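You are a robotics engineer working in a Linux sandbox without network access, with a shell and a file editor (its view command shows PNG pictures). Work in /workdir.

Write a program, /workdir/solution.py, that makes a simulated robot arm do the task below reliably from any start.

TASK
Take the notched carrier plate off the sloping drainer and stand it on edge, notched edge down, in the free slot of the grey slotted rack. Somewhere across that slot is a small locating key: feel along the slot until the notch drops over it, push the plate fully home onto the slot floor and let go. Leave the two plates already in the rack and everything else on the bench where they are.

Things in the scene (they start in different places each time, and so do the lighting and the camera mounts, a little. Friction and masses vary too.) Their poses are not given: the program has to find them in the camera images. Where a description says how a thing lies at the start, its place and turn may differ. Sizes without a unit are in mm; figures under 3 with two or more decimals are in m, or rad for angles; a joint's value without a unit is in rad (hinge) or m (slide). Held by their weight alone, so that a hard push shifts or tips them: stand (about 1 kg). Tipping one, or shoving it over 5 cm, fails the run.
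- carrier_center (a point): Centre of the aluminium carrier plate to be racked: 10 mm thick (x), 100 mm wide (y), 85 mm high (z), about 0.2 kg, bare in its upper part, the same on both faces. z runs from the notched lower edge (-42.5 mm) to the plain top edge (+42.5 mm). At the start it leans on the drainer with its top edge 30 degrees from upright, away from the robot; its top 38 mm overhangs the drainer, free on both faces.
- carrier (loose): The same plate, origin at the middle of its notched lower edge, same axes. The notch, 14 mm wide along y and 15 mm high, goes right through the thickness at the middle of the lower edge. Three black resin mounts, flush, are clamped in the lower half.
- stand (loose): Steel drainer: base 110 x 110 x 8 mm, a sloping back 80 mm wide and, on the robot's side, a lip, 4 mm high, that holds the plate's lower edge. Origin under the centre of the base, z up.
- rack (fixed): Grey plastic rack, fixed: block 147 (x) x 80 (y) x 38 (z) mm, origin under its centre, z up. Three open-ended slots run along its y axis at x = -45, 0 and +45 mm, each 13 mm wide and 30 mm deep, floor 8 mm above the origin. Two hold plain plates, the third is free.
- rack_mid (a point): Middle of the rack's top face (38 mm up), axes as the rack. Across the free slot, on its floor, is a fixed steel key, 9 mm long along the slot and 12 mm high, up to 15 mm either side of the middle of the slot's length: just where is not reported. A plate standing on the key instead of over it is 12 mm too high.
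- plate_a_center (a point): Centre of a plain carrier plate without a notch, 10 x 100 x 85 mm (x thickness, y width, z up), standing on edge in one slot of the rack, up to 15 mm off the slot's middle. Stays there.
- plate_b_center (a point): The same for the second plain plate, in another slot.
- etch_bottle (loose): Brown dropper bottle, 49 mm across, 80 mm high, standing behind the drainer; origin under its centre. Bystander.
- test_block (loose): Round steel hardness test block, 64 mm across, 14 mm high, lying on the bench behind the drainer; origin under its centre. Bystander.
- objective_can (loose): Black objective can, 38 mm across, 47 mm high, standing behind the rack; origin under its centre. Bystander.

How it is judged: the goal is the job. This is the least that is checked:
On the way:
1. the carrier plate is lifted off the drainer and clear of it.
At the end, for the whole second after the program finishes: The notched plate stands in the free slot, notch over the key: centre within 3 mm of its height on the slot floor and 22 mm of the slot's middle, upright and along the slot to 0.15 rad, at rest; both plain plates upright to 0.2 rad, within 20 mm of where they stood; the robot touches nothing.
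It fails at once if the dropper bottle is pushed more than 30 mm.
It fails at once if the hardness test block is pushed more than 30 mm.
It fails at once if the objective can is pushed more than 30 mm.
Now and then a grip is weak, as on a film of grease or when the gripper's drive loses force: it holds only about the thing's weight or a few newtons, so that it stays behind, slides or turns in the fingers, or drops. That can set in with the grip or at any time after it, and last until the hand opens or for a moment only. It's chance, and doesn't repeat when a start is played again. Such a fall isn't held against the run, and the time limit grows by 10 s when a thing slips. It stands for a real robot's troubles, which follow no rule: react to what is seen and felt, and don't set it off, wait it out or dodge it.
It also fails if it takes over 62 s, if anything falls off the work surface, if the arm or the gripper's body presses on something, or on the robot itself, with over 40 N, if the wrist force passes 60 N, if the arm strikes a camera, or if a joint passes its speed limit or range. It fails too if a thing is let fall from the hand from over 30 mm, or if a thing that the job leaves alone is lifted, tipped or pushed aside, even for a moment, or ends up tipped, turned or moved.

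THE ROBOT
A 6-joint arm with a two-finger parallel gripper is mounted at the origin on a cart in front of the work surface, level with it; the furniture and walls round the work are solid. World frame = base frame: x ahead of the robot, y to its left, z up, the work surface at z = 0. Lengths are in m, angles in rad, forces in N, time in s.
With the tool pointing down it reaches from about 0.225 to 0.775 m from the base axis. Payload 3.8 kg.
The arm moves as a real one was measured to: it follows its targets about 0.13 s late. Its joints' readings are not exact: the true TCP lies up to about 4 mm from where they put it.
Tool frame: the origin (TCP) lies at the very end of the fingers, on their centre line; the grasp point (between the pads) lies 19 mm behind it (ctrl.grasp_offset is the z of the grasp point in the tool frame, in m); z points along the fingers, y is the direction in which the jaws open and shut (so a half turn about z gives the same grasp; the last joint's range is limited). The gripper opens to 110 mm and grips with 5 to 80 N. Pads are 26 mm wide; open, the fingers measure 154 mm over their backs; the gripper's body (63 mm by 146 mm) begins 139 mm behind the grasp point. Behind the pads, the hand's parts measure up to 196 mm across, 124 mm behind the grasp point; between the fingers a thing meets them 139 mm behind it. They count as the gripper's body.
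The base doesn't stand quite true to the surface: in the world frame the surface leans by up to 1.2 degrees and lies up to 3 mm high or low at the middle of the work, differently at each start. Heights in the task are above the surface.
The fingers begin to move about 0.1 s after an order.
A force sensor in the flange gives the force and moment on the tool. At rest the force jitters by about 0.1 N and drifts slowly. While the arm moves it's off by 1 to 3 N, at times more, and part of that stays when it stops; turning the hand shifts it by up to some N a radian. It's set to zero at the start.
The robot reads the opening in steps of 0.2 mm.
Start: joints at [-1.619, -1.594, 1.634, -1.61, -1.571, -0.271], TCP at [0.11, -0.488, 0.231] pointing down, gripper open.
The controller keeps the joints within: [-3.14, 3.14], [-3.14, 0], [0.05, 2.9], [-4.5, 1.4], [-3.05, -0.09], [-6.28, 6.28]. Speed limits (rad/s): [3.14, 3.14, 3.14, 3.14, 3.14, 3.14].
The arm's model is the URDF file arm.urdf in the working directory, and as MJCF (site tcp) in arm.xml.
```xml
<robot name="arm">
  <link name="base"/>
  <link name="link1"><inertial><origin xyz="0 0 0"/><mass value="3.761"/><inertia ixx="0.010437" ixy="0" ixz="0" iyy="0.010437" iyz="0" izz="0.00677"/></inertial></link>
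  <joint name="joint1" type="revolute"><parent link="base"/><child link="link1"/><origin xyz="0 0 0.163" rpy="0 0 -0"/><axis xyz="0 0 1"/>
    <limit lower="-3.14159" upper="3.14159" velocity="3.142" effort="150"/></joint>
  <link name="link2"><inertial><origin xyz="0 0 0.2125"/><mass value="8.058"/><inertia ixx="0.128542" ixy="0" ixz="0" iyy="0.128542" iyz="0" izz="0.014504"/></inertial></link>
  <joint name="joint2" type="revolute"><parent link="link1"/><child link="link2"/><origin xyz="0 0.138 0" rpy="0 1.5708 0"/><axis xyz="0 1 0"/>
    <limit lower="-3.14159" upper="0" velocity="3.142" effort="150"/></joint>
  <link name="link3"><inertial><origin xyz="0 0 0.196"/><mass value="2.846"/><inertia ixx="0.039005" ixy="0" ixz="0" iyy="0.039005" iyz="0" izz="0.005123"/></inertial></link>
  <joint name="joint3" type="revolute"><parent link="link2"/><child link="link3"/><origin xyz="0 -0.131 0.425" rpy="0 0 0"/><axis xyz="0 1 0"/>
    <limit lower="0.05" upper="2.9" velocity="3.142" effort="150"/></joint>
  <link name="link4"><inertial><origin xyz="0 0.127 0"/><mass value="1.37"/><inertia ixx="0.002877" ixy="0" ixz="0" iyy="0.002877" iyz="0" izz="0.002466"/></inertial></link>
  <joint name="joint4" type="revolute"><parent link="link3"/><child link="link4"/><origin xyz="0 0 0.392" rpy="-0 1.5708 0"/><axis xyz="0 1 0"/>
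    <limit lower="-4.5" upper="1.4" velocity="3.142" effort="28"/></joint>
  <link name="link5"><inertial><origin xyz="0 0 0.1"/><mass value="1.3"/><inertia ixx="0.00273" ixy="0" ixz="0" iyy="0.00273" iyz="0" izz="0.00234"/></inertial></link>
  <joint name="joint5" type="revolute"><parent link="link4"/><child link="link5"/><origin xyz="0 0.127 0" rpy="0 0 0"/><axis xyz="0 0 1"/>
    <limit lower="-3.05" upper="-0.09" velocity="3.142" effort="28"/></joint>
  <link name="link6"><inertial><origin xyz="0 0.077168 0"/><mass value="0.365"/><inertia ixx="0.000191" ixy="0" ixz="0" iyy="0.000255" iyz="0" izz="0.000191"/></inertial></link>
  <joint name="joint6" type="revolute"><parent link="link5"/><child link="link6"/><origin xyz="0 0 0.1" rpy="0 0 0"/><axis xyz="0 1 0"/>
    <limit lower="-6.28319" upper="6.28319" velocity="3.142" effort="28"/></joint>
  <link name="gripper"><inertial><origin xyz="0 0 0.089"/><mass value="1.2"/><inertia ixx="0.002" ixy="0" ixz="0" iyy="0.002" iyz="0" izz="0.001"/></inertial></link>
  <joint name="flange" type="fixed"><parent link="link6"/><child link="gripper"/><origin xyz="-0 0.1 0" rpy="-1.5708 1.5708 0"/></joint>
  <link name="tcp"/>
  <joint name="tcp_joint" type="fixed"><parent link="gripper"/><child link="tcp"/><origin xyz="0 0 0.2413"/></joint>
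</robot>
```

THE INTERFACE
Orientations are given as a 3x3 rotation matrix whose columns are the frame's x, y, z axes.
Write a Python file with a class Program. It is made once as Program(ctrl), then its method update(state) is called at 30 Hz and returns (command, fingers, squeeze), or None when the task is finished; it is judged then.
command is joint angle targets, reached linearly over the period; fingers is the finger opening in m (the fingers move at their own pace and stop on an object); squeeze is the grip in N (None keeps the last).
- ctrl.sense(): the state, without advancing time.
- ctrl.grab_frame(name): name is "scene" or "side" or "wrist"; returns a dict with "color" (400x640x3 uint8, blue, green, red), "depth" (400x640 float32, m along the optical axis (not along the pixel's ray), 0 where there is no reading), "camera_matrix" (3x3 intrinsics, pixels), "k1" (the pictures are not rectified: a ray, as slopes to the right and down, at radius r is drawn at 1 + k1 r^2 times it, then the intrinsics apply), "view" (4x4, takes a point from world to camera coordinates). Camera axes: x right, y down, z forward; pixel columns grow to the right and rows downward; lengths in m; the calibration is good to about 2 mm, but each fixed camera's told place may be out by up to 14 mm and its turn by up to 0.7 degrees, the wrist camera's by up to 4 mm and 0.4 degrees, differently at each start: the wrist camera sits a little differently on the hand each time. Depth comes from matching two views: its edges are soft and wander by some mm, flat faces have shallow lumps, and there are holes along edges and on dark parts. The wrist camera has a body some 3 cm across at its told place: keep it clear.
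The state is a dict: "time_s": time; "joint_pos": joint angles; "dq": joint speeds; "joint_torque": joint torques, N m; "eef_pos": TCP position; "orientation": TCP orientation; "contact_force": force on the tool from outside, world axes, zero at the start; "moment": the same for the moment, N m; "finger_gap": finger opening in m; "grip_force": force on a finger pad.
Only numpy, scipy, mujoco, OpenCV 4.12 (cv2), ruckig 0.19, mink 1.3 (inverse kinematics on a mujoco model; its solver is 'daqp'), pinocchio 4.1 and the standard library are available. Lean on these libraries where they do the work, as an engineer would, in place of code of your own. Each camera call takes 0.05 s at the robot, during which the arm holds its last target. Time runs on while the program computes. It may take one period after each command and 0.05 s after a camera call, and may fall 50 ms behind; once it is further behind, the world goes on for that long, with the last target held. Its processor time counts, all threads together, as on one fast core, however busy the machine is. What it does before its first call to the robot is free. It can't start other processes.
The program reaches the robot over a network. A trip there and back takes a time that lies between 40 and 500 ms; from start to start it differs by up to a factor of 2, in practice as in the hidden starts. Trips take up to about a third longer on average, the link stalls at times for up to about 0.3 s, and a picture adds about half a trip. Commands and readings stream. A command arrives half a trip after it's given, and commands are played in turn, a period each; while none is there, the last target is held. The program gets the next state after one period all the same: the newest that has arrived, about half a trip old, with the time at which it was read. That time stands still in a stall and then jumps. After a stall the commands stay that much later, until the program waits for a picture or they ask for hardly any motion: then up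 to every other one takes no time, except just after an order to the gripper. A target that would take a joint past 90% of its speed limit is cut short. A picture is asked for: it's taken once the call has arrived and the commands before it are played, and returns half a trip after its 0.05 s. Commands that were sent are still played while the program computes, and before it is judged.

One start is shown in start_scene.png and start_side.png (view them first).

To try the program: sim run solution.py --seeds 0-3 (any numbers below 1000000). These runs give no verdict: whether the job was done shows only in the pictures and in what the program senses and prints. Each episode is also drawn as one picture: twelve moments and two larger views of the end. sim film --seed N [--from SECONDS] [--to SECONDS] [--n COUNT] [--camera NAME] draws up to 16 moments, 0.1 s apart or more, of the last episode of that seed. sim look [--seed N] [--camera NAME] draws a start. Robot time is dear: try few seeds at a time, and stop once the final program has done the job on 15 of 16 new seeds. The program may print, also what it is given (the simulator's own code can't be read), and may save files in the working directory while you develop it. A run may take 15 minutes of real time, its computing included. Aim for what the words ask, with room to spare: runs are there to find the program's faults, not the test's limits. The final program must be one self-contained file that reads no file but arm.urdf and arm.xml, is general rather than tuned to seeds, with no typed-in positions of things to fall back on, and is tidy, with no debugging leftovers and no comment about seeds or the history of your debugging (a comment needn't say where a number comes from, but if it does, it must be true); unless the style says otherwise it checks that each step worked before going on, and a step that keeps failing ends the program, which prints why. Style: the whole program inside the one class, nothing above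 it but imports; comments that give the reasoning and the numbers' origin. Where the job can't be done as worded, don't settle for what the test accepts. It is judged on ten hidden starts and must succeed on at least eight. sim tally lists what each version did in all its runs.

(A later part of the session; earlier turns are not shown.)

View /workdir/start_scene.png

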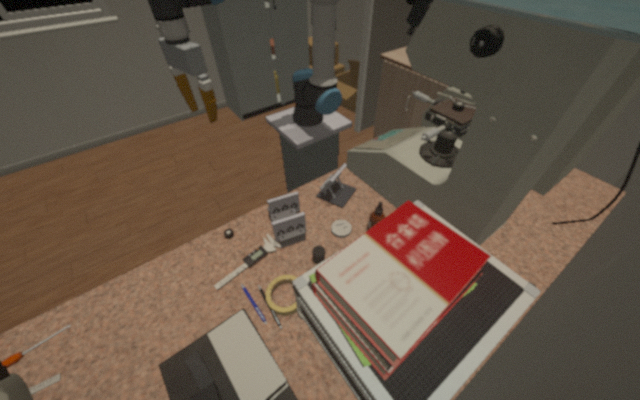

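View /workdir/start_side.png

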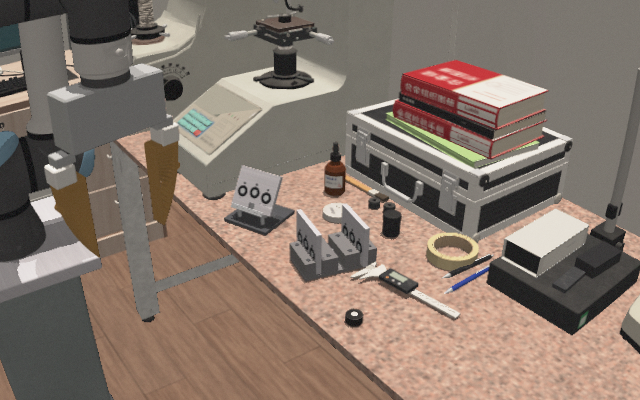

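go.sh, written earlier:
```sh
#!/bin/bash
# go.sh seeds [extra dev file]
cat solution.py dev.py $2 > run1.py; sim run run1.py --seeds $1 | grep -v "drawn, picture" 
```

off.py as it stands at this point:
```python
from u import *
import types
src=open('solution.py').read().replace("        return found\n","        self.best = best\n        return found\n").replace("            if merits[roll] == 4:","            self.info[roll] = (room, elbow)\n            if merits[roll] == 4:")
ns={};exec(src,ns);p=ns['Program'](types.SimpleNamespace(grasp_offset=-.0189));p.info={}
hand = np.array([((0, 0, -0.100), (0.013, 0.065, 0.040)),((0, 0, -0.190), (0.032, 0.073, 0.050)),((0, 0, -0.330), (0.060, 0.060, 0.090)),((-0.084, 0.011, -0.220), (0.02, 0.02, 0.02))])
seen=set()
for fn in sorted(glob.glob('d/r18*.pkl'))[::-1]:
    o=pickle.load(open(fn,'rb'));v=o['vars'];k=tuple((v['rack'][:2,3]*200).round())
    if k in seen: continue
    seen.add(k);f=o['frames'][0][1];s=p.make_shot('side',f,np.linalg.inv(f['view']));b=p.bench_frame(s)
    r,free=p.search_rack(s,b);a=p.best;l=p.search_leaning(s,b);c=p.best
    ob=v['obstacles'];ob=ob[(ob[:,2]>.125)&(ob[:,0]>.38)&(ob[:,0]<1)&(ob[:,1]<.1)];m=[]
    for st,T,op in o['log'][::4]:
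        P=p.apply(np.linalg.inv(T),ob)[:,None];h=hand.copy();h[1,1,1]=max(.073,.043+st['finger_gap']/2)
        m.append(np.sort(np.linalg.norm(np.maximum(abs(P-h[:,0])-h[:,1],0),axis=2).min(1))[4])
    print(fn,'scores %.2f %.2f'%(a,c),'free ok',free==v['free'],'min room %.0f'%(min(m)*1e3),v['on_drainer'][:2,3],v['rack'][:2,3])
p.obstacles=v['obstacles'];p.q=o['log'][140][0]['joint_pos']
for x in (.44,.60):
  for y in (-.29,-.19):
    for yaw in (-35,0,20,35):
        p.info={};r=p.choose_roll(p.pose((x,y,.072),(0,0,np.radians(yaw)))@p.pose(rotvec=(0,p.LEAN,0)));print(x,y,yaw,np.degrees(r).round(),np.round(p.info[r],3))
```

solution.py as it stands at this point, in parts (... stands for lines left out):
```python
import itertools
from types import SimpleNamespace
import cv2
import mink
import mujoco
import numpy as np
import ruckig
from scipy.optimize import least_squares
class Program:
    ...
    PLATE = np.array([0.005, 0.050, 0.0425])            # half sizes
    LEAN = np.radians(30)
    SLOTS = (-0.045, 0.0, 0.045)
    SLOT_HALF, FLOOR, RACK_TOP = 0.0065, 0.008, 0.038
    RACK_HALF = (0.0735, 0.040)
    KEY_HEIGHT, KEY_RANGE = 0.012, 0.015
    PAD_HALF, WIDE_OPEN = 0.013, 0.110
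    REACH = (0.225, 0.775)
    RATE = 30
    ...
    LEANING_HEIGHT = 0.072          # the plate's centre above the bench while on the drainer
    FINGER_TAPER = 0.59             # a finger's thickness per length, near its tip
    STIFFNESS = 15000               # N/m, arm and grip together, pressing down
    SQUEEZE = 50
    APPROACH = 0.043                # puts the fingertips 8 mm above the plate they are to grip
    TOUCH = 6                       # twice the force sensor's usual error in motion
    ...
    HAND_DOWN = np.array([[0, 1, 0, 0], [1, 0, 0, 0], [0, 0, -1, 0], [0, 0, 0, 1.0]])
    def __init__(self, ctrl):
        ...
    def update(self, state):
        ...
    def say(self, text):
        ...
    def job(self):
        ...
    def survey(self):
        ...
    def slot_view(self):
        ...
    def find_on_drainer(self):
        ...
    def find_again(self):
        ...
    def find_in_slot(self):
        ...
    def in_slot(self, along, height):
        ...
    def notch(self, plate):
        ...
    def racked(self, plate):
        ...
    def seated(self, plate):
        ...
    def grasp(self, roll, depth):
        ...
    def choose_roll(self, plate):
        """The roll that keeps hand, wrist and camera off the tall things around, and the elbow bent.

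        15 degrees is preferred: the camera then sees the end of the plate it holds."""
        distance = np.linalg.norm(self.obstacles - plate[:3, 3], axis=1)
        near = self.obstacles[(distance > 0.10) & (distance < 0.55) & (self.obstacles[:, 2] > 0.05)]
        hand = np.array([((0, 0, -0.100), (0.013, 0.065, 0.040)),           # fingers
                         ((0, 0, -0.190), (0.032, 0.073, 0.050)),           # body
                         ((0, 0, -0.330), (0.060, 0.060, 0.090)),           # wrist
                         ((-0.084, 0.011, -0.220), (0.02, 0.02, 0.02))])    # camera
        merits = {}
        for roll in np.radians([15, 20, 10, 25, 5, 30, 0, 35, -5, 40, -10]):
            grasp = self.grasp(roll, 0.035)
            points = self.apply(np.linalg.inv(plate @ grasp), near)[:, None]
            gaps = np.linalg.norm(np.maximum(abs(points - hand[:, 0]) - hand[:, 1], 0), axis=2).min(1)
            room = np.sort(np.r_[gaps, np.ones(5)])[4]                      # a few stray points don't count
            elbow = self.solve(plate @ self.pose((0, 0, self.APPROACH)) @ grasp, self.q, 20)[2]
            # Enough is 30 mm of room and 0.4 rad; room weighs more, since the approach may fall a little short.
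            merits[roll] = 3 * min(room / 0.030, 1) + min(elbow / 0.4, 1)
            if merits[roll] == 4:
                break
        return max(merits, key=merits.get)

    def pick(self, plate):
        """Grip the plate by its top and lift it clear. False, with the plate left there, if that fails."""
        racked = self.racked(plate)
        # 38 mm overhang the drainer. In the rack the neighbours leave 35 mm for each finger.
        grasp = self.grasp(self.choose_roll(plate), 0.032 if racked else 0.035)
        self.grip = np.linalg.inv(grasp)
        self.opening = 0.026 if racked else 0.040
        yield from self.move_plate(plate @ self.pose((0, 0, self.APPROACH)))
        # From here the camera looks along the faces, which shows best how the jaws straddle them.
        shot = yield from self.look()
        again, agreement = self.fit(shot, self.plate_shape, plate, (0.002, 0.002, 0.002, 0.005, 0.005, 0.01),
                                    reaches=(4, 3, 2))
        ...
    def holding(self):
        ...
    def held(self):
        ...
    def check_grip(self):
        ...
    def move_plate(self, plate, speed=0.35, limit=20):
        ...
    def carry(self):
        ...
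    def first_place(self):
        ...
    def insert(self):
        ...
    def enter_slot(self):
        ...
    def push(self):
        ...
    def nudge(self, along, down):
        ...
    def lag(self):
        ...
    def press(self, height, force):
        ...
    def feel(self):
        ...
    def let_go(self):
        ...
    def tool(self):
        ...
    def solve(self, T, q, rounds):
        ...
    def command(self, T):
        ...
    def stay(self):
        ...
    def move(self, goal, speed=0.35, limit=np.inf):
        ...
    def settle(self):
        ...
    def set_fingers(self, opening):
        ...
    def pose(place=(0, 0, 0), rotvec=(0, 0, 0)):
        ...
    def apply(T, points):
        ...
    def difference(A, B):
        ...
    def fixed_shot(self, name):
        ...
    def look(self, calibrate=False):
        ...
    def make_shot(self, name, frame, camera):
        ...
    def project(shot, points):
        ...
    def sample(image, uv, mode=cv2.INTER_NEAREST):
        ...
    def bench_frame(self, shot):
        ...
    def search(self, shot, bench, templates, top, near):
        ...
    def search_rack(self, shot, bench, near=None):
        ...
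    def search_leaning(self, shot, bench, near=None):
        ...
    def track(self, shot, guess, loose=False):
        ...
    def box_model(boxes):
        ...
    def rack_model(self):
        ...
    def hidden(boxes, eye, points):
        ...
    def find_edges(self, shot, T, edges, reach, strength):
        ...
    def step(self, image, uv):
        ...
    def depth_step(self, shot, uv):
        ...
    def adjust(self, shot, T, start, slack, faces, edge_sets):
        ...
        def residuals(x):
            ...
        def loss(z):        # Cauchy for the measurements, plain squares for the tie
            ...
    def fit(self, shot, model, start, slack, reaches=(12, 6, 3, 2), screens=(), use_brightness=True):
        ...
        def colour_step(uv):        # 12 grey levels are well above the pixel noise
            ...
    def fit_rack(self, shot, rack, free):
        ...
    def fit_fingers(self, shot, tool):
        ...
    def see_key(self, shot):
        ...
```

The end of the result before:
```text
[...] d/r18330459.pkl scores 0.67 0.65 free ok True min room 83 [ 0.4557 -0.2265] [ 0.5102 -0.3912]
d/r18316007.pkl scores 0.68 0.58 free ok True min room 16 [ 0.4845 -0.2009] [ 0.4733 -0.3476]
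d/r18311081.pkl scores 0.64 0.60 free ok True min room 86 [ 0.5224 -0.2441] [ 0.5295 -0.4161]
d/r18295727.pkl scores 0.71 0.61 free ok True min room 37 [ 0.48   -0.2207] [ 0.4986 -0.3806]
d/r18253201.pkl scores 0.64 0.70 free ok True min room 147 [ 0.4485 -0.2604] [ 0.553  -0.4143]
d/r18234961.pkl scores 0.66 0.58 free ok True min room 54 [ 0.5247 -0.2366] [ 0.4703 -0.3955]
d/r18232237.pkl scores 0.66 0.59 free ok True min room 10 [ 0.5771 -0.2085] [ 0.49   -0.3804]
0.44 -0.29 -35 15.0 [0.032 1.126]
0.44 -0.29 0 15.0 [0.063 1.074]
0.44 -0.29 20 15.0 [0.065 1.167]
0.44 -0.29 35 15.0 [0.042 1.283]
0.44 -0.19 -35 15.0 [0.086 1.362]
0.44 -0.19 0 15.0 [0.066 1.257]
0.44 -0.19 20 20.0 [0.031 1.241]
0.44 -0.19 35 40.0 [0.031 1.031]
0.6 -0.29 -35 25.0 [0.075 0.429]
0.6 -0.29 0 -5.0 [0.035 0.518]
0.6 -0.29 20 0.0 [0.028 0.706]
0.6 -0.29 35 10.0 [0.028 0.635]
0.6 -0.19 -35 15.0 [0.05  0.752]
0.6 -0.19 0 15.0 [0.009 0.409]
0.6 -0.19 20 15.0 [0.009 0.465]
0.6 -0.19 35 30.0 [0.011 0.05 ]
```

```bash
cd /workdir; cat > off2.py <<'E'
exec(open('off.py').read().split("seen=set()")[0])
ims=[]
for fn in ('d/r18491086.pkl','d/r18232237.pkl','d/r18316007.pkl','d/r18491947.pkl','d/r18332104.pkl'):
    o=pickle.load(open(fn,'rb'));v=o['vars']
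    ob=v['obstacles'];ob=ob[(ob[:,2]>.125)&(ob[:,0]>.38)&(ob[:,0]<1)&(ob[:,1]<.1)];m=[]
    for st,T,op in o['log'][::4]:
        P=p.apply(np.linalg.inv(T),ob)[:,None];h=hand.copy();h[1,1,1]=max(.073,.043+st['finger_gap']/2)
        g=np.linalg.norm(np.maximum(abs(P-h[:,0])-h[:,1],0),axis=2);i=np.argsort(g.min(1))[4]
        m.append((g[i].min(),st['time_s'],g[i].argmin(),ob[i],P[i,0],st['finger_gap']))
    print(fn,min(m,key=lambda x:x[0]))
E
python off2.py; sim film --seed 2 --from 4.6 --to 10.6 --n 9 --camera side; sim film --seed 2 --from 4.6 --to 10.6 --n 6 --camera scene
```

```text
d/r18491086.pkl (np.float64(0.013465197871180295), 16.1583, np.int64(2), array([ 0.8747, -0.1076,  0.4072]), array([ 0.0734,  0.0607, -0.4171]), 0.04008)
d/r18232237.pkl (np.float64(0.009571742820213567), 5.7083, np.int64(2), array([ 0.7229, -0.1382,  0.3371]), array([ 0.0675,  0.0509, -0.2341]), 0.04008)
d/r18316007.pkl (np.float64(0.01600260556406705), 5.8917, np.int64(2), array([ 0.7316, -0.1394,  0.3336]), array([ 0.0652,  0.0751, -0.2907]), 0.04008)
d/r18491947.pkl (np.float64(0.024964758991714686), 9.5333, np.int64(2), array([ 0.7276, -0.1228,  0.3327]), array([ 0.085 ,  0.0444, -0.2497]), 0.01992)
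d/r18332104.pkl (np.float64(0.02394269679630673), 6.8083, np.int64(2), array([ 0.8202, -0.2899,  0.2792]), array([-0.0472,  0.0839, -0.2987]), 0.04008)
picture: /workdir/pics/part_1_2.png
picture: /workdir/pics/part_2_2.png
```

View /workdir/pics/part_2_2.png

```bash
cd /workdir; sed -n 45,135p solution.py
```

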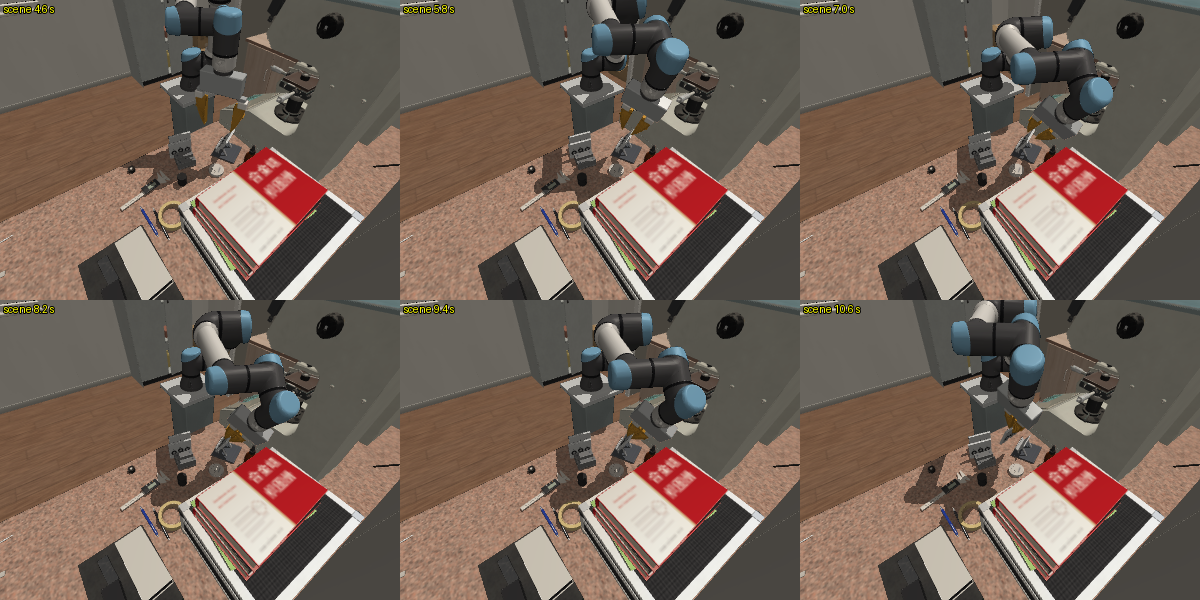

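```text

    def __init__(self, ctrl):
        cv2.setNumThreads(1)        # all threads are charged to the program
        self.ctrl = ctrl
        self.arm = mink.Configuration(mujoco.MjModel.from_xml_path("arm.xml"))
        self.task = mink.FrameTask("tcp", "site", position_cost=1.0, orientation_cost=0.3)
        self.limits = [mink.ConfigurationLimit(self.arm.model)]
        self.rack_shape = self.rack_model()
        self.plate_shape = self.box_model([((0, 0, 0), self.PLATE)])
        self.rays = {}
        self.mount_fix = np.eye(4)  # correction of the wrist camera's told place, in the tool frame
        self.side_shift = 0.0       # correction across the slot, learnt by touch
        self.opening = self.WIDE_OPEN
        self.steps = self.job()

    def update(self, state):
        self.state = state
        try:
            return next(self.steps, None)
        except RuntimeError as why:
            print(f"Giving up: {why}.")
            return None

    def say(self, text):
        print(f"{self.state['time_s']:5.1f} s  {text}")

    # ------------------------------------------------------------------ the job

    def job(self):
        self.q, self.target = self.state["joint_pos"], self.tool()
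        yield from self.survey()
        plate = yield from self.find_on_drainer()
        for _ in range(5):
            if plate is None:
                raise RuntimeError("the plate is nowhere it can be picked up")
            if (yield from self.pick(plate)) and (yield from self.carry()):
                yield from self.insert()
            yield from self.let_go()
            plate = yield from self.find_again()
            if plate is not None and self.seated(plate):
                self.say("the plate stands on the slot floor")
                return
        raise RuntimeError("the plate was not seated in five tries")

    def survey(self):
        """Find the plate roughly, and the rack, its free slot and the key exactly."""
        for _ in range(3):
            side = self.fixed_shot("side")
            bench = self.bench_frame(side)
            rough, self.free = self.search_rack(side, bench)
            self.on_drainer = self.search_leaning(side, bench)
            if rough is not None and self.on_drainer is not None:
                break
        else:
            raise RuntimeError("the side camera does not show both the rack and the leaning plate")

        # Look straight down the free slot; the first view only serves to aim the second.
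        self.rack, good = rough, 0
        for _ in range(4):
            yield from self.move(self.slot_view())
            shot = yield from self.look(calibrate=True)
            self.bench = self.bench_frame(shot)
            rack, free = self.search_rack(shot, self.bench, self.rack)
            if rack is None:
                continue
            rack, agreement = self.fit_rack(shot, rack, free)
            if agreement > 0.75:
                self.rack, self.free, good = rack, free, good + 1
            if good == 2:
                break
        else:
            raise RuntimeError("the wrist camera does not confirm the rack")
        self.key = self.see_key(shot)
        self.say(f"free slot at {self.free * 1e3:+.0f} mm, key "
                 + ("not seen" if self.key is None else f"seen at {self.key * 1e3:+.1f} mm"))

        # The rack, seen by both cameras, shows how far the side camera is out.
        fix = self.bench @ np.linalg.inv(bench)
        fix[:3, 3] += self.rack[:3, 3] - self.apply(fix, rough[:3, 3])
        self.on_drainer = fix @ self.on_drainer
        spread = cv2.morphologyEx(side.depth, cv2.MORPH_GRADIENT, np.ones((3, 3), np.uint8))
        self.obstacles = self.apply(fix, side.points[(side.depth > 0) & (spread < 0.03)][::2])

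    def slot_view(self):
        """Tool pose with the camera (11 mm along the jaws, 84 mm beside them) over the slot
        and the fingertips clear of the drainer's plate, the tallest thing near."""
        return self.rack @ self.pose((self.free - 0.011, 0.055, 0.145)) @ self.HAND_DOWN

    def find_on_drainer(self):
        """The leaning plate's pose, from a view that shows its face, its top and one end."""
        for _ in range(2):
```

```bash
cd /workdir; python - <<'E'
s=open('solution.py').read()
def between(a,b,new):
    global s
    i=s.index(a);j=s.index(b,i);s=s[:i]+new+s[j:]
def rep(a,b):
    global s
    assert s.count(a)==1,a
    s=s.replace(a,b)
between('        hand = np.array([((0, 0, -0.100)','    def pick','''        merits = {}
        for roll in np.radians([15, 20, 10, 25, 5, 30, 0, 35, -5, 40, -10]):
            grasp = self.grasp(roll, 0.035)
            approach = plate @ self.pose((0, 0, self.APPROACH)) @ grasp
            room = min(self.room(plate @ grasp, near), self.room(approach, near))
            elbow = self.solve(approach, self.q, 20)[2]
            # Enough is 30 mm of room and 0.4 rad; room weighs more, since the approach may fall a little short.
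            merits[roll] = 3 * min(room / 0.030, 1) + min(elbow / 0.4, 1)
            if merits[roll] == 4:
                break
        return max(merits, key=merits.get)

    def room(self, tool, points):
        """Distance from the nearly shut hand to the points, not counting a few strays."""
        # Rounded boxes in the tool frame: centre, half sizes, radius.
        parts = (((0, 0, -0.100), (0.013, 0.065, 0.040), 0.0),          # fingers
                 ((0, 0, -0.190), (0.032, 0.073, 0.050), 0.0),          # body
                 ((0, 0, -0.310), (0, 0, 0.060), 0.055),                # wrist
                 ((-0.084, 0.011, -0.220), (0, 0, 0), 0.025))           # camera
        points = self.apply(np.linalg.inv(tool), points)
        gaps = np.min([np.linalg.norm(np.maximum(abs(points - centre) - half, 0), axis=1) - radius
                       for centre, half, radius in parts], axis=0)
        return np.sort(np.r_[gaps, np.ones(5)])[4]

''')
rep('''                self.say("the plate stands on the slot floor")
''','''                _, along, height = self.notch(plate) * 1e3
                self.say(f"done: notch at {along:+.1f} mm, lower edge {height - self.FLOOR * 1e3:+.1f} mm from the slot floor")
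''')
open('solution.py','w').write(s)
E
python off.py | tail -16; sim run solution.py --seeds 100-107
```

```text
0.44 -0.29 -35 15.0 [0.032 1.126]
0.44 -0.29 0 15.0 [0.063 1.074]
0.44 -0.29 20 15.0 [0.065 1.167]
0.44 -0.29 35 15.0 [0.042 1.283]
0.44 -0.19 -35 15.0 [0.086 1.362]
0.44 -0.19 0 15.0 [0.062 1.257]
0.44 -0.19 20 25.0 [0.033 1.185]
0.44 -0.19 35 40.0 [0.016 1.031]
0.6 -0.29 -35 25.0 [0.075 0.429]
0.6 -0.29 0 -10.0 [0.031 0.636]
0.6 -0.29 20 5.0 [0.035 0.551]
0.6 -0.29 35 10.0 [0.026 0.635]
0.6 -0.19 -35 15.0 [0.05  0.752]
0.6 -0.19 0 15.0 [0.009 0.409]
0.6 -0.19 20 20.0 [0.01  0.295]
0.6 -0.19 35 25.0 [0.006 0.203]
seed 100: ran (21.02 s, 0.12 s of it while the program computed)
  peaks (forces smoothed over 0.04 s; joint_speed as a share of its limit): {'wrist_N': 3.17, 'joint_speed': 0.46}
  printed:
      3.3 s  free slot at +45 mm, key seen at -6.0 mm
     17.2 s  the plate moved 3 mm in the fingers
     19.6 s  done: notch at -5.9 mm, lower edge +0.5 mm from the slot floor
seed 101: ran (22.68 s, 0.12 s of it while the program computed)
  peaks (forces smoothed over 0.04 s; joint_speed as a share of its limit): {'wrist_N': 19.03, 'joint_speed': 0.45}
  printed:
      3.3 s  free slot at +45 mm, key seen at +5.3 mm
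     21.2 s  done: notch at +5.5 mm, lower edge +0.6 mm from the slot floor
seed 102: ran (21.24 s, 0.08 s of it while the program computed)
  peaks (forces smoothed over 0.04 s; joint_speed as a share of its limit): {'wrist_N': 23.1, 'joint_speed': 0.37}
  printed:
      3.1 s  free slot at -45 mm, key seen at -0.7 mm
     19.8 s  done: notch at -0.5 mm, lower edge -0.2 mm from the slot floor
seed 103: ran (20.87 s, 0.12 s of it while the program computed)
  peaks (forces smoothed over 0.04 s; joint_speed as a share of its limit): {'wrist_N': 19.15, 'joint_speed': 0.51}
  printed:
      3.3 s  free slot at +45 mm, key seen at +8.3 mm
     19.4 s  done: notch at +8.5 mm, lower edge +0.8 mm from the slot floor
seed 104: ran (21.03 s, 0.05 s of it while the program computed)
  peaks (forces smoothed over 0.04 s; joint_speed as a share of its limit): {'wrist_N': 18.06, 'joint_speed': 0.46}
  printed:
      3.1 s  free slot at +45 mm, key seen at +1.8 mm
     19.6 s  done: notch at +0.9 mm, lower edge +0.3 mm from the slot floor
seed 105: ran (21.67 s, 0.07 s of it while the program computed)
  peaks (forces smoothed over 0.04 s; joint_speed as a share of its limit): {'wrist_N': 20.07, 'joint_speed': 0.5}
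  printed:
      2.9 s  free slot at -45 mm, key seen at -8.2 mm
     20.2 s  done: notch at -8.2 mm, lower edge +0.3 mm from the slot floor
seed 106: ran (21.25 s, 0.07 s of it while the program computed)
  peaks (forces smoothed over 0.04 s; joint_speed as a share of its limit): {'wrist_N': 17.86, 'joint_speed': 0.46}
  printed:
      3.0 s  free slot at +0 mm, key seen at -4.7 mm
     19.8 s  done: notch at -4.6 mm, lower edge +0.6 mm from the slot floor
seed 107: ran (28.79 s, 0.12 s of it while the program computed)
  peaks (forces smoothed over 0.04 s; joint_speed as a share of its limit): {'wrist_N': 16.71, 'joint_speed': 0.5}
  printed:
      3.1 s  free slot at +45 mm, key seen at -8.2 mm
      8.4 s  the grip is weak: putting the plate back to grip it anew
     27.3 s  done: notch at -8.3 mm, lower edge +0.6 mm from the slot floor
seed 100 drawn, picture: /workdir/pics/film_50_100.png
seed 101 drawn, picture: /workdir/pics/film_50_101.png
seed 102 drawn, picture: /workdir/pics/film_50_102.png
seed 103 drawn, picture: /workdir/pics/film_50_103.png
seed 104 drawn, picture: /workdir/pics/film_50_104.png
seed 105 drawn, picture: /workdir/pics/film_50_105.png
seed 106 drawn, picture: /workdir/pics/film_50_106.png
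seed 107 drawn, picture: /workdir/pics/film_50_107.png
8 run
```

```bash
cd /workdir; sim run solution.py --seeds 108-115 | grep -v drawn; python - <<'E'
import cv2,glob,numpy as np
im=[]
for s in range(100,116):
    a=cv2.imread(sorted(glob.glob(f'pics/film_*_{s}.png'))[-1]);b=np.hstack([a[720:1010,130:450],a[830:1040,760:1000][:, :][np.linspace(0,209,290).astype(int)][:,np.linspace(0,239,330).astype(int)]]);cv2.putText(b,str(s),(4,22),0,.7,(0,255,0),2);im.append(b)
im+=[im[0]*0]*2
cv2.imwrite('m.png',np.vstack([np.hstack(im[i:i+3]) for i in range(0,18,3)]))
E
```

View /workdir/m.png

```text
seed 108: ran (21.32 s, 0.12 s of it while the program computed)
  peaks (forces smoothed over 0.04 s; joint_speed as a share of its limit): {'wrist_N': 20.35, 'joint_speed': 0.51}
  printed:
      3.0 s  free slot at -45 mm, key seen at -11.7 mm
     19.9 s  done: notch at -11.8 mm, lower edge +0.5 mm from the slot floor
seed 109: ran (22.27 s, 0.07 s of it while the program computed)
  peaks (forces smoothed over 0.04 s; joint_speed as a share of its limit): {'wrist_N': 18.82, 'joint_speed': 0.51}
  printed:
      3.2 s  free slot at +0 mm, key seen at +1.3 mm
     20.8 s  done: notch at +1.3 mm, lower edge +0.5 mm from the slot floor
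seed 110: ran (21.57 s, 0.12 s of it while the program computed)
  peaks (forces smoothed over 0.04 s; joint_speed as a share of its limit): {'wrist_N': 22.94, 'joint_speed': 0.47}
  printed:
      3.0 s  free slot at -45 mm, key seen at +12.5 mm
     20.1 s  done: notch at +12.9 mm, lower edge +0.5 mm from the slot floor
seed 111: ran (21.03 s, 0.13 s of it while the program computed)
  peaks (forces smoothed over 0.04 s; joint_speed as a share of its limit): {'wrist_N': 17.67, 'joint_speed': 0.36}
  printed:
      3.3 s  free slot at +45 mm, key seen at +6.0 mm
     19.5 s  done: notch at +5.9 mm, lower edge +0.5 mm from the slot floor
seed 112: ran (22.82 s)
  peaks (forces smoothed over 0.04 s; joint_speed as a share of its limit): {'wrist_N': 16.64, 'joint_speed': 0.38}
  printed:
      3.2 s  free slot at +45 mm, key seen at +9.8 mm
     21.3 s  done: notch at +9.0 mm, lower edge -0.3 mm from the slot floor
seed 113: ran (20.81 s, 0.05 s of it while the program computed)
  peaks (forces smoothed over 0.04 s; joint_speed as a share of its limit): {'wrist_N': 17.43, 'joint_speed': 0.48}
  printed:
      3.0 s  free slot at +0 mm, key seen at -13.5 mm
     19.4 s  done: notch at -13.3 mm, lower edge +0.5 mm from the slot floor
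seed 114: ran (20.44 s, 0.06 s of it while the program computed)
  peaks (forces smoothed over 0.04 s; joint_speed as a share of its limit): {'wrist_N': 20.11, 'joint_speed': 0.42}
  printed:
      2.8 s  free slot at -45 mm, key seen at +4.0 mm
     19.0 s  done: notch at +4.1 mm, lower edge +0.4 mm from the slot floor
seed 115: ran (21.92 s, 0.12 s of it while the program computed)
  peaks (forces smoothed over 0.04 s; joint_speed as a share of its limit): {'wrist_N': 17.1, 'joint_speed': 0.4}
  printed:
      3.2 s  free slot at -45 mm, key seen at -11.2 mm
     20.4 s  done: notch at -11.3 mm, lower edge +0.2 mm from the slot floor
8 run
```

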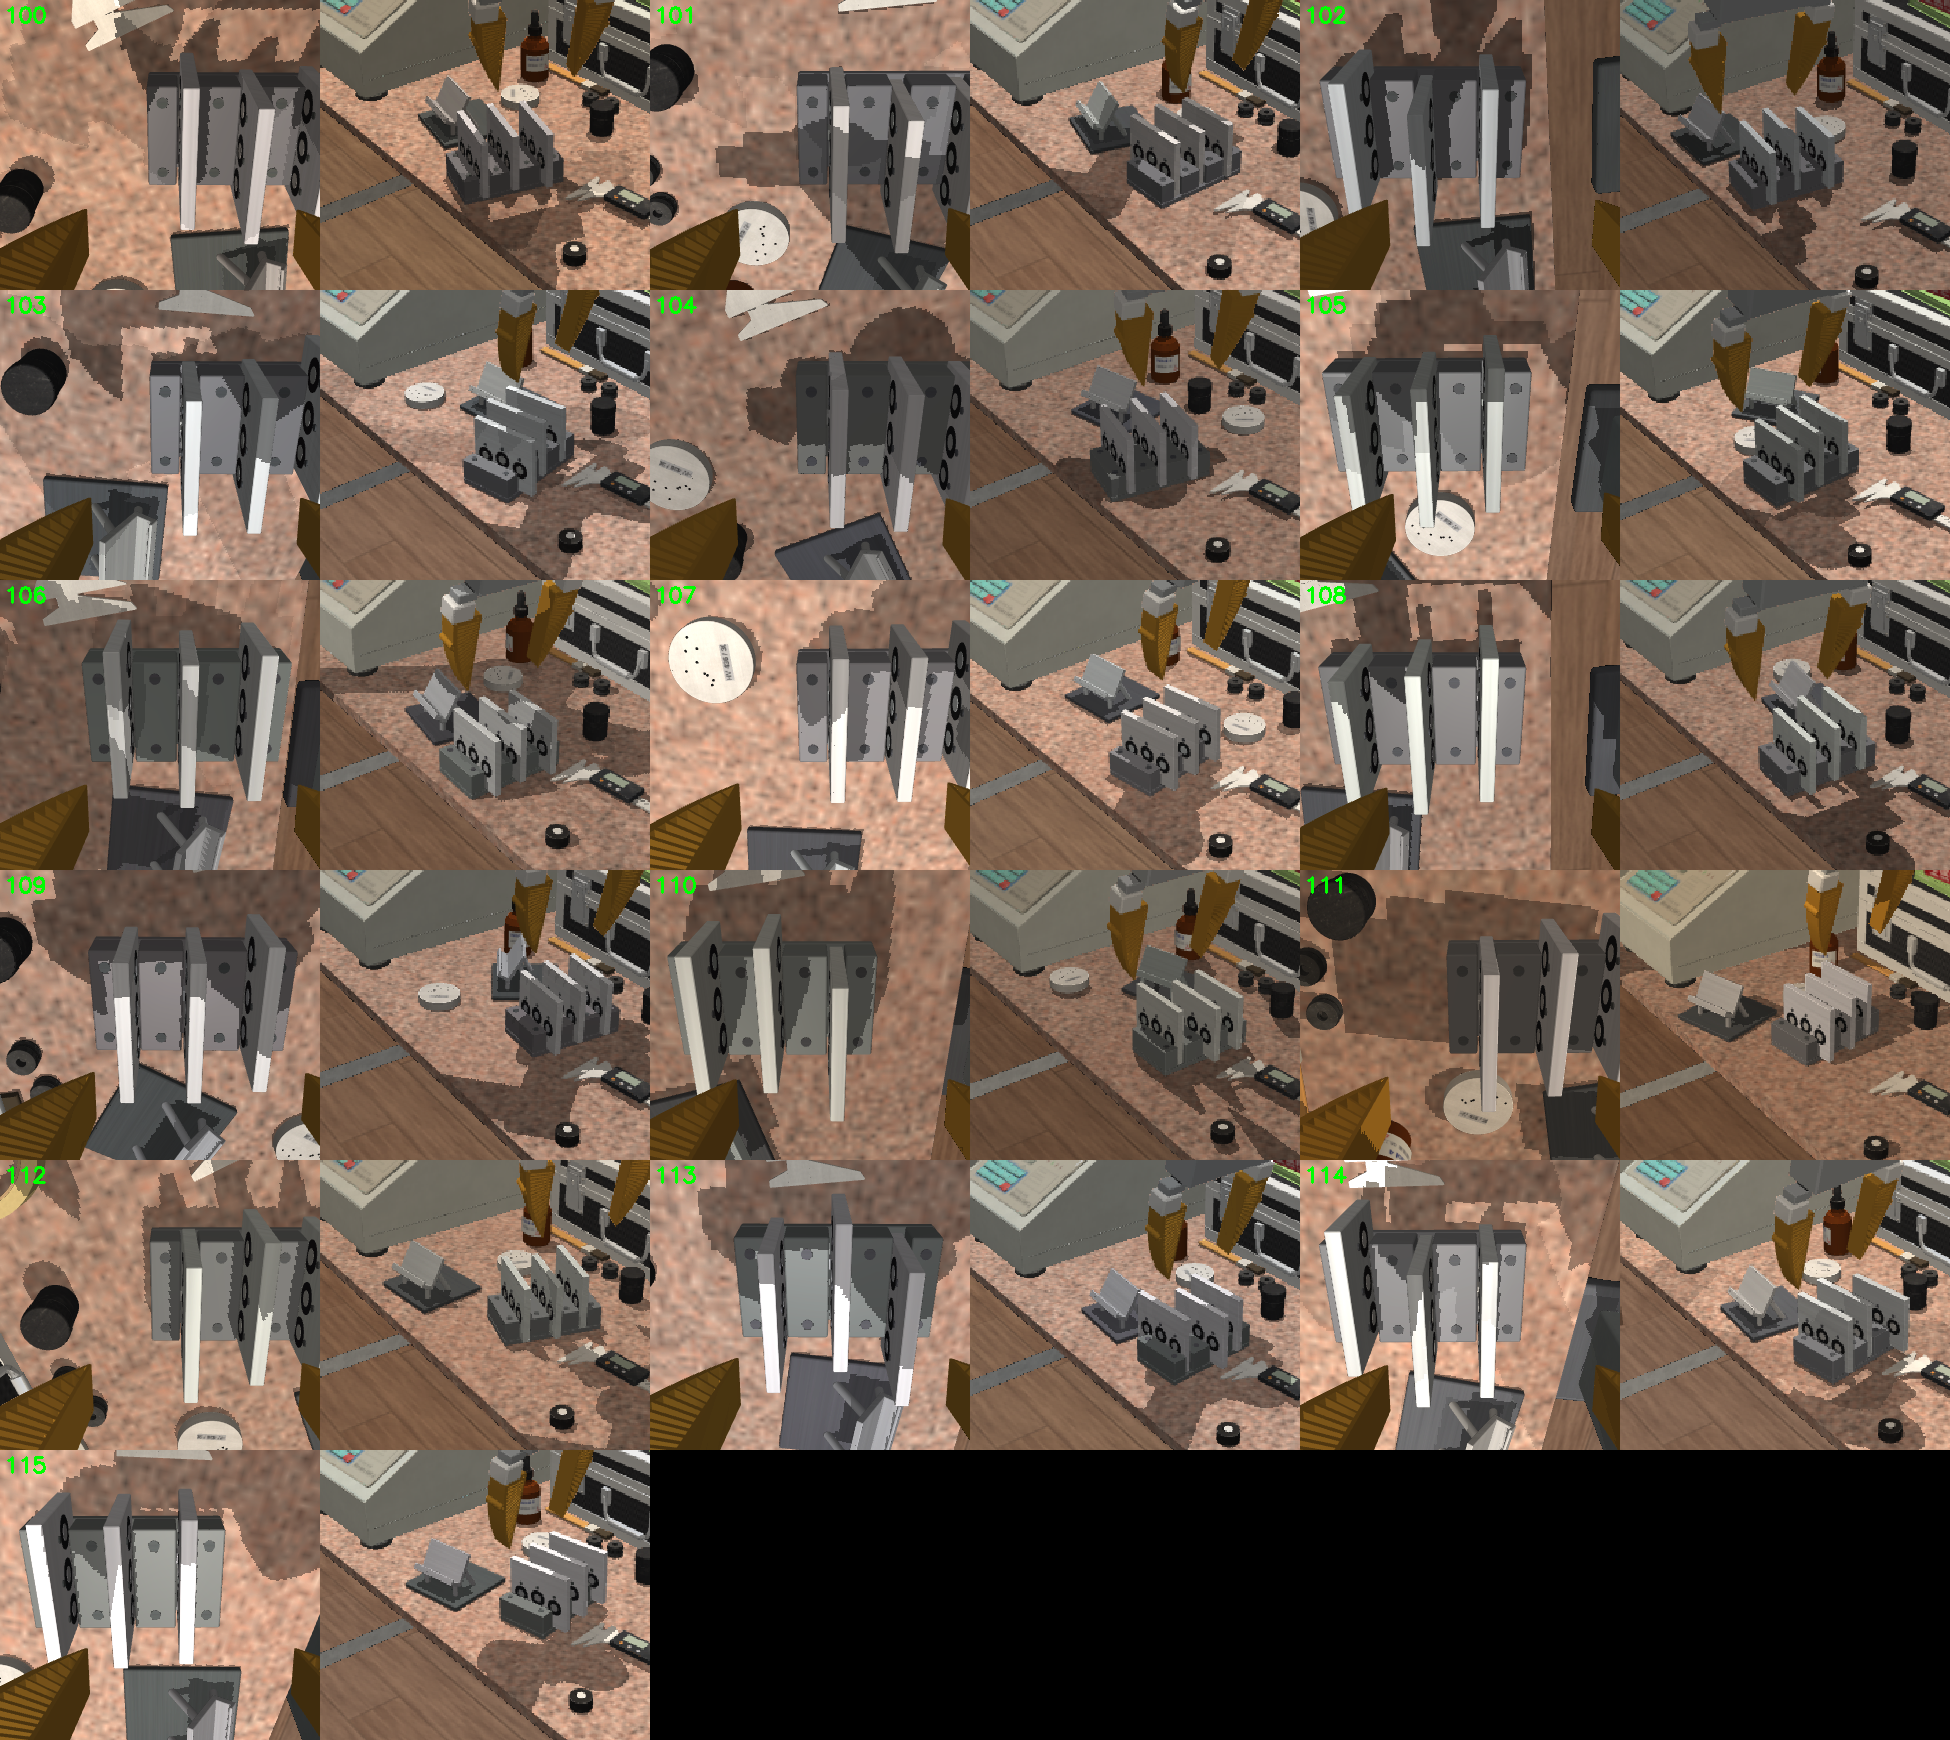

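```bash
cd /workdir; mkdir -p dev && mv cap*.py v?.py t1.py u.py per.py mot.py dev.py run1.py drop.py f1.py off*.py df.py lg.py show.py go.sh m.png m2.png d dev/; rm -rf __pycache__; ls; grep -niE "seed|debug|dbg|pickle|open\(" solution.py; wc -l solution.py; sed -n 1,44p solution.py; sim tally | tail -20
```

```text
arm.urdf
arm.xml
dev
pics
solution.py
start_scene.png
start_side.png
821 solution.py
import itertools
from types import SimpleNamespace

import cv2
import mink
import mujoco
import numpy as np
import ruckig
from scipy.optimize import least_squares


class Program:
    """Moves the notched plate from the drainer into the free slot of the rack.

    The side camera finds rack and plate roughly; the wrist camera, corrected by where it sees
    the fingertips, measures them to under a millimetre. The plate is then lowered by force,
    starting where the key was seen, and felt along the slot if it lands on the key. Because a
    grip can slip, the plate's place in the fingers is measured anew between the steps.

    Poses are 4x4 matrices. A plate's pose is its centre with the task's axes. Steps that move
    the robot are generators that yield one command a period. Units are m, rad, N and s.
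    """

    # From the task description.
    PLATE = np.array([0.005, 0.050, 0.0425])            # half sizes
    LEAN = np.radians(30)
    SLOTS = (-0.045, 0.0, 0.045)
    SLOT_HALF, FLOOR, RACK_TOP = 0.0065, 0.008, 0.038
    RACK_HALF = (0.0735, 0.040)
    KEY_HEIGHT, KEY_RANGE = 0.012, 0.015
    PAD_HALF, WIDE_OPEN = 0.013, 0.110
    REACH = (0.225, 0.775)
    RATE = 30

    # Measured with the wrist camera and the force sensor.
    LEANING_HEIGHT = 0.072          # the plate's centre above the bench while on the drainer
    FINGER_TAPER = 0.59             # a finger's thickness per length, near its tip
    STIFFNESS = 15000               # N/m, arm and grip together, pressing down

    SQUEEZE = 50
    APPROACH = 0.043                # puts the fingertips 8 mm above the plate they are to grip
    TOUCH = 6                       # twice the force sensor's usual error in motion
    # The hand pointing down a plate's -z with the jaws along its x.
    HAND_DOWN = np.array([[0, 1, 0, 0], [1, 0, 0, 0], [0, 0, -1, 0], [0, 0, 0, 1.0]])
version 1, cap0.py: 1 runs, on seeds 1; peak wrist force 0 N, highest fall 0 mm, largest shift of a thing to be left alone 0 mm
version 2, cap1.py: 6 runs, on seeds 1-6; peak wrist force 5 N, highest fall 0 mm, largest shift of a thing to be left alone 0 mm
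version 3, run1.py: 2 runs, on seeds 1,4; peak wrist force 15 N, highest fall 0 mm, largest shift of a thing to be left alone 0 mm
version 4, run1.py: 6 runs, on seeds 0-5; peak wrist force 19 N, highest fall 0 mm, largest shift of a thing to be left alone 0 mm
version 5, run1.py: 12 runs, on seeds 6-17; peak wrist force 20 N, highest fall 0 mm, largest shift of a thing to be left alone 0 mm
version 6, run1.py: 6 runs, on seeds 10,14,20-23; peak wrist force 19 N, highest fall 55 mm, largest shift of a thing to be left alone 0 mm
version 7, run1.py: 5 runs, on seeds 0-1,4,6,8; peak wrist force 22 N, highest fall 2 mm, largest shift of a thing to be left alone 0 mm
version 8, run1.py: 4 runs, on seeds 1,4,9,12; peak wrist force 21 N, highest fall 0 mm, largest shift of a thing to be left alone 0 mm
version 9, solution.py as it stands: 16 runs, on seeds 100-115; peak wrist force 23 N, highest fall 0 mm, largest shift of a thing to be left alone 0 mm
```

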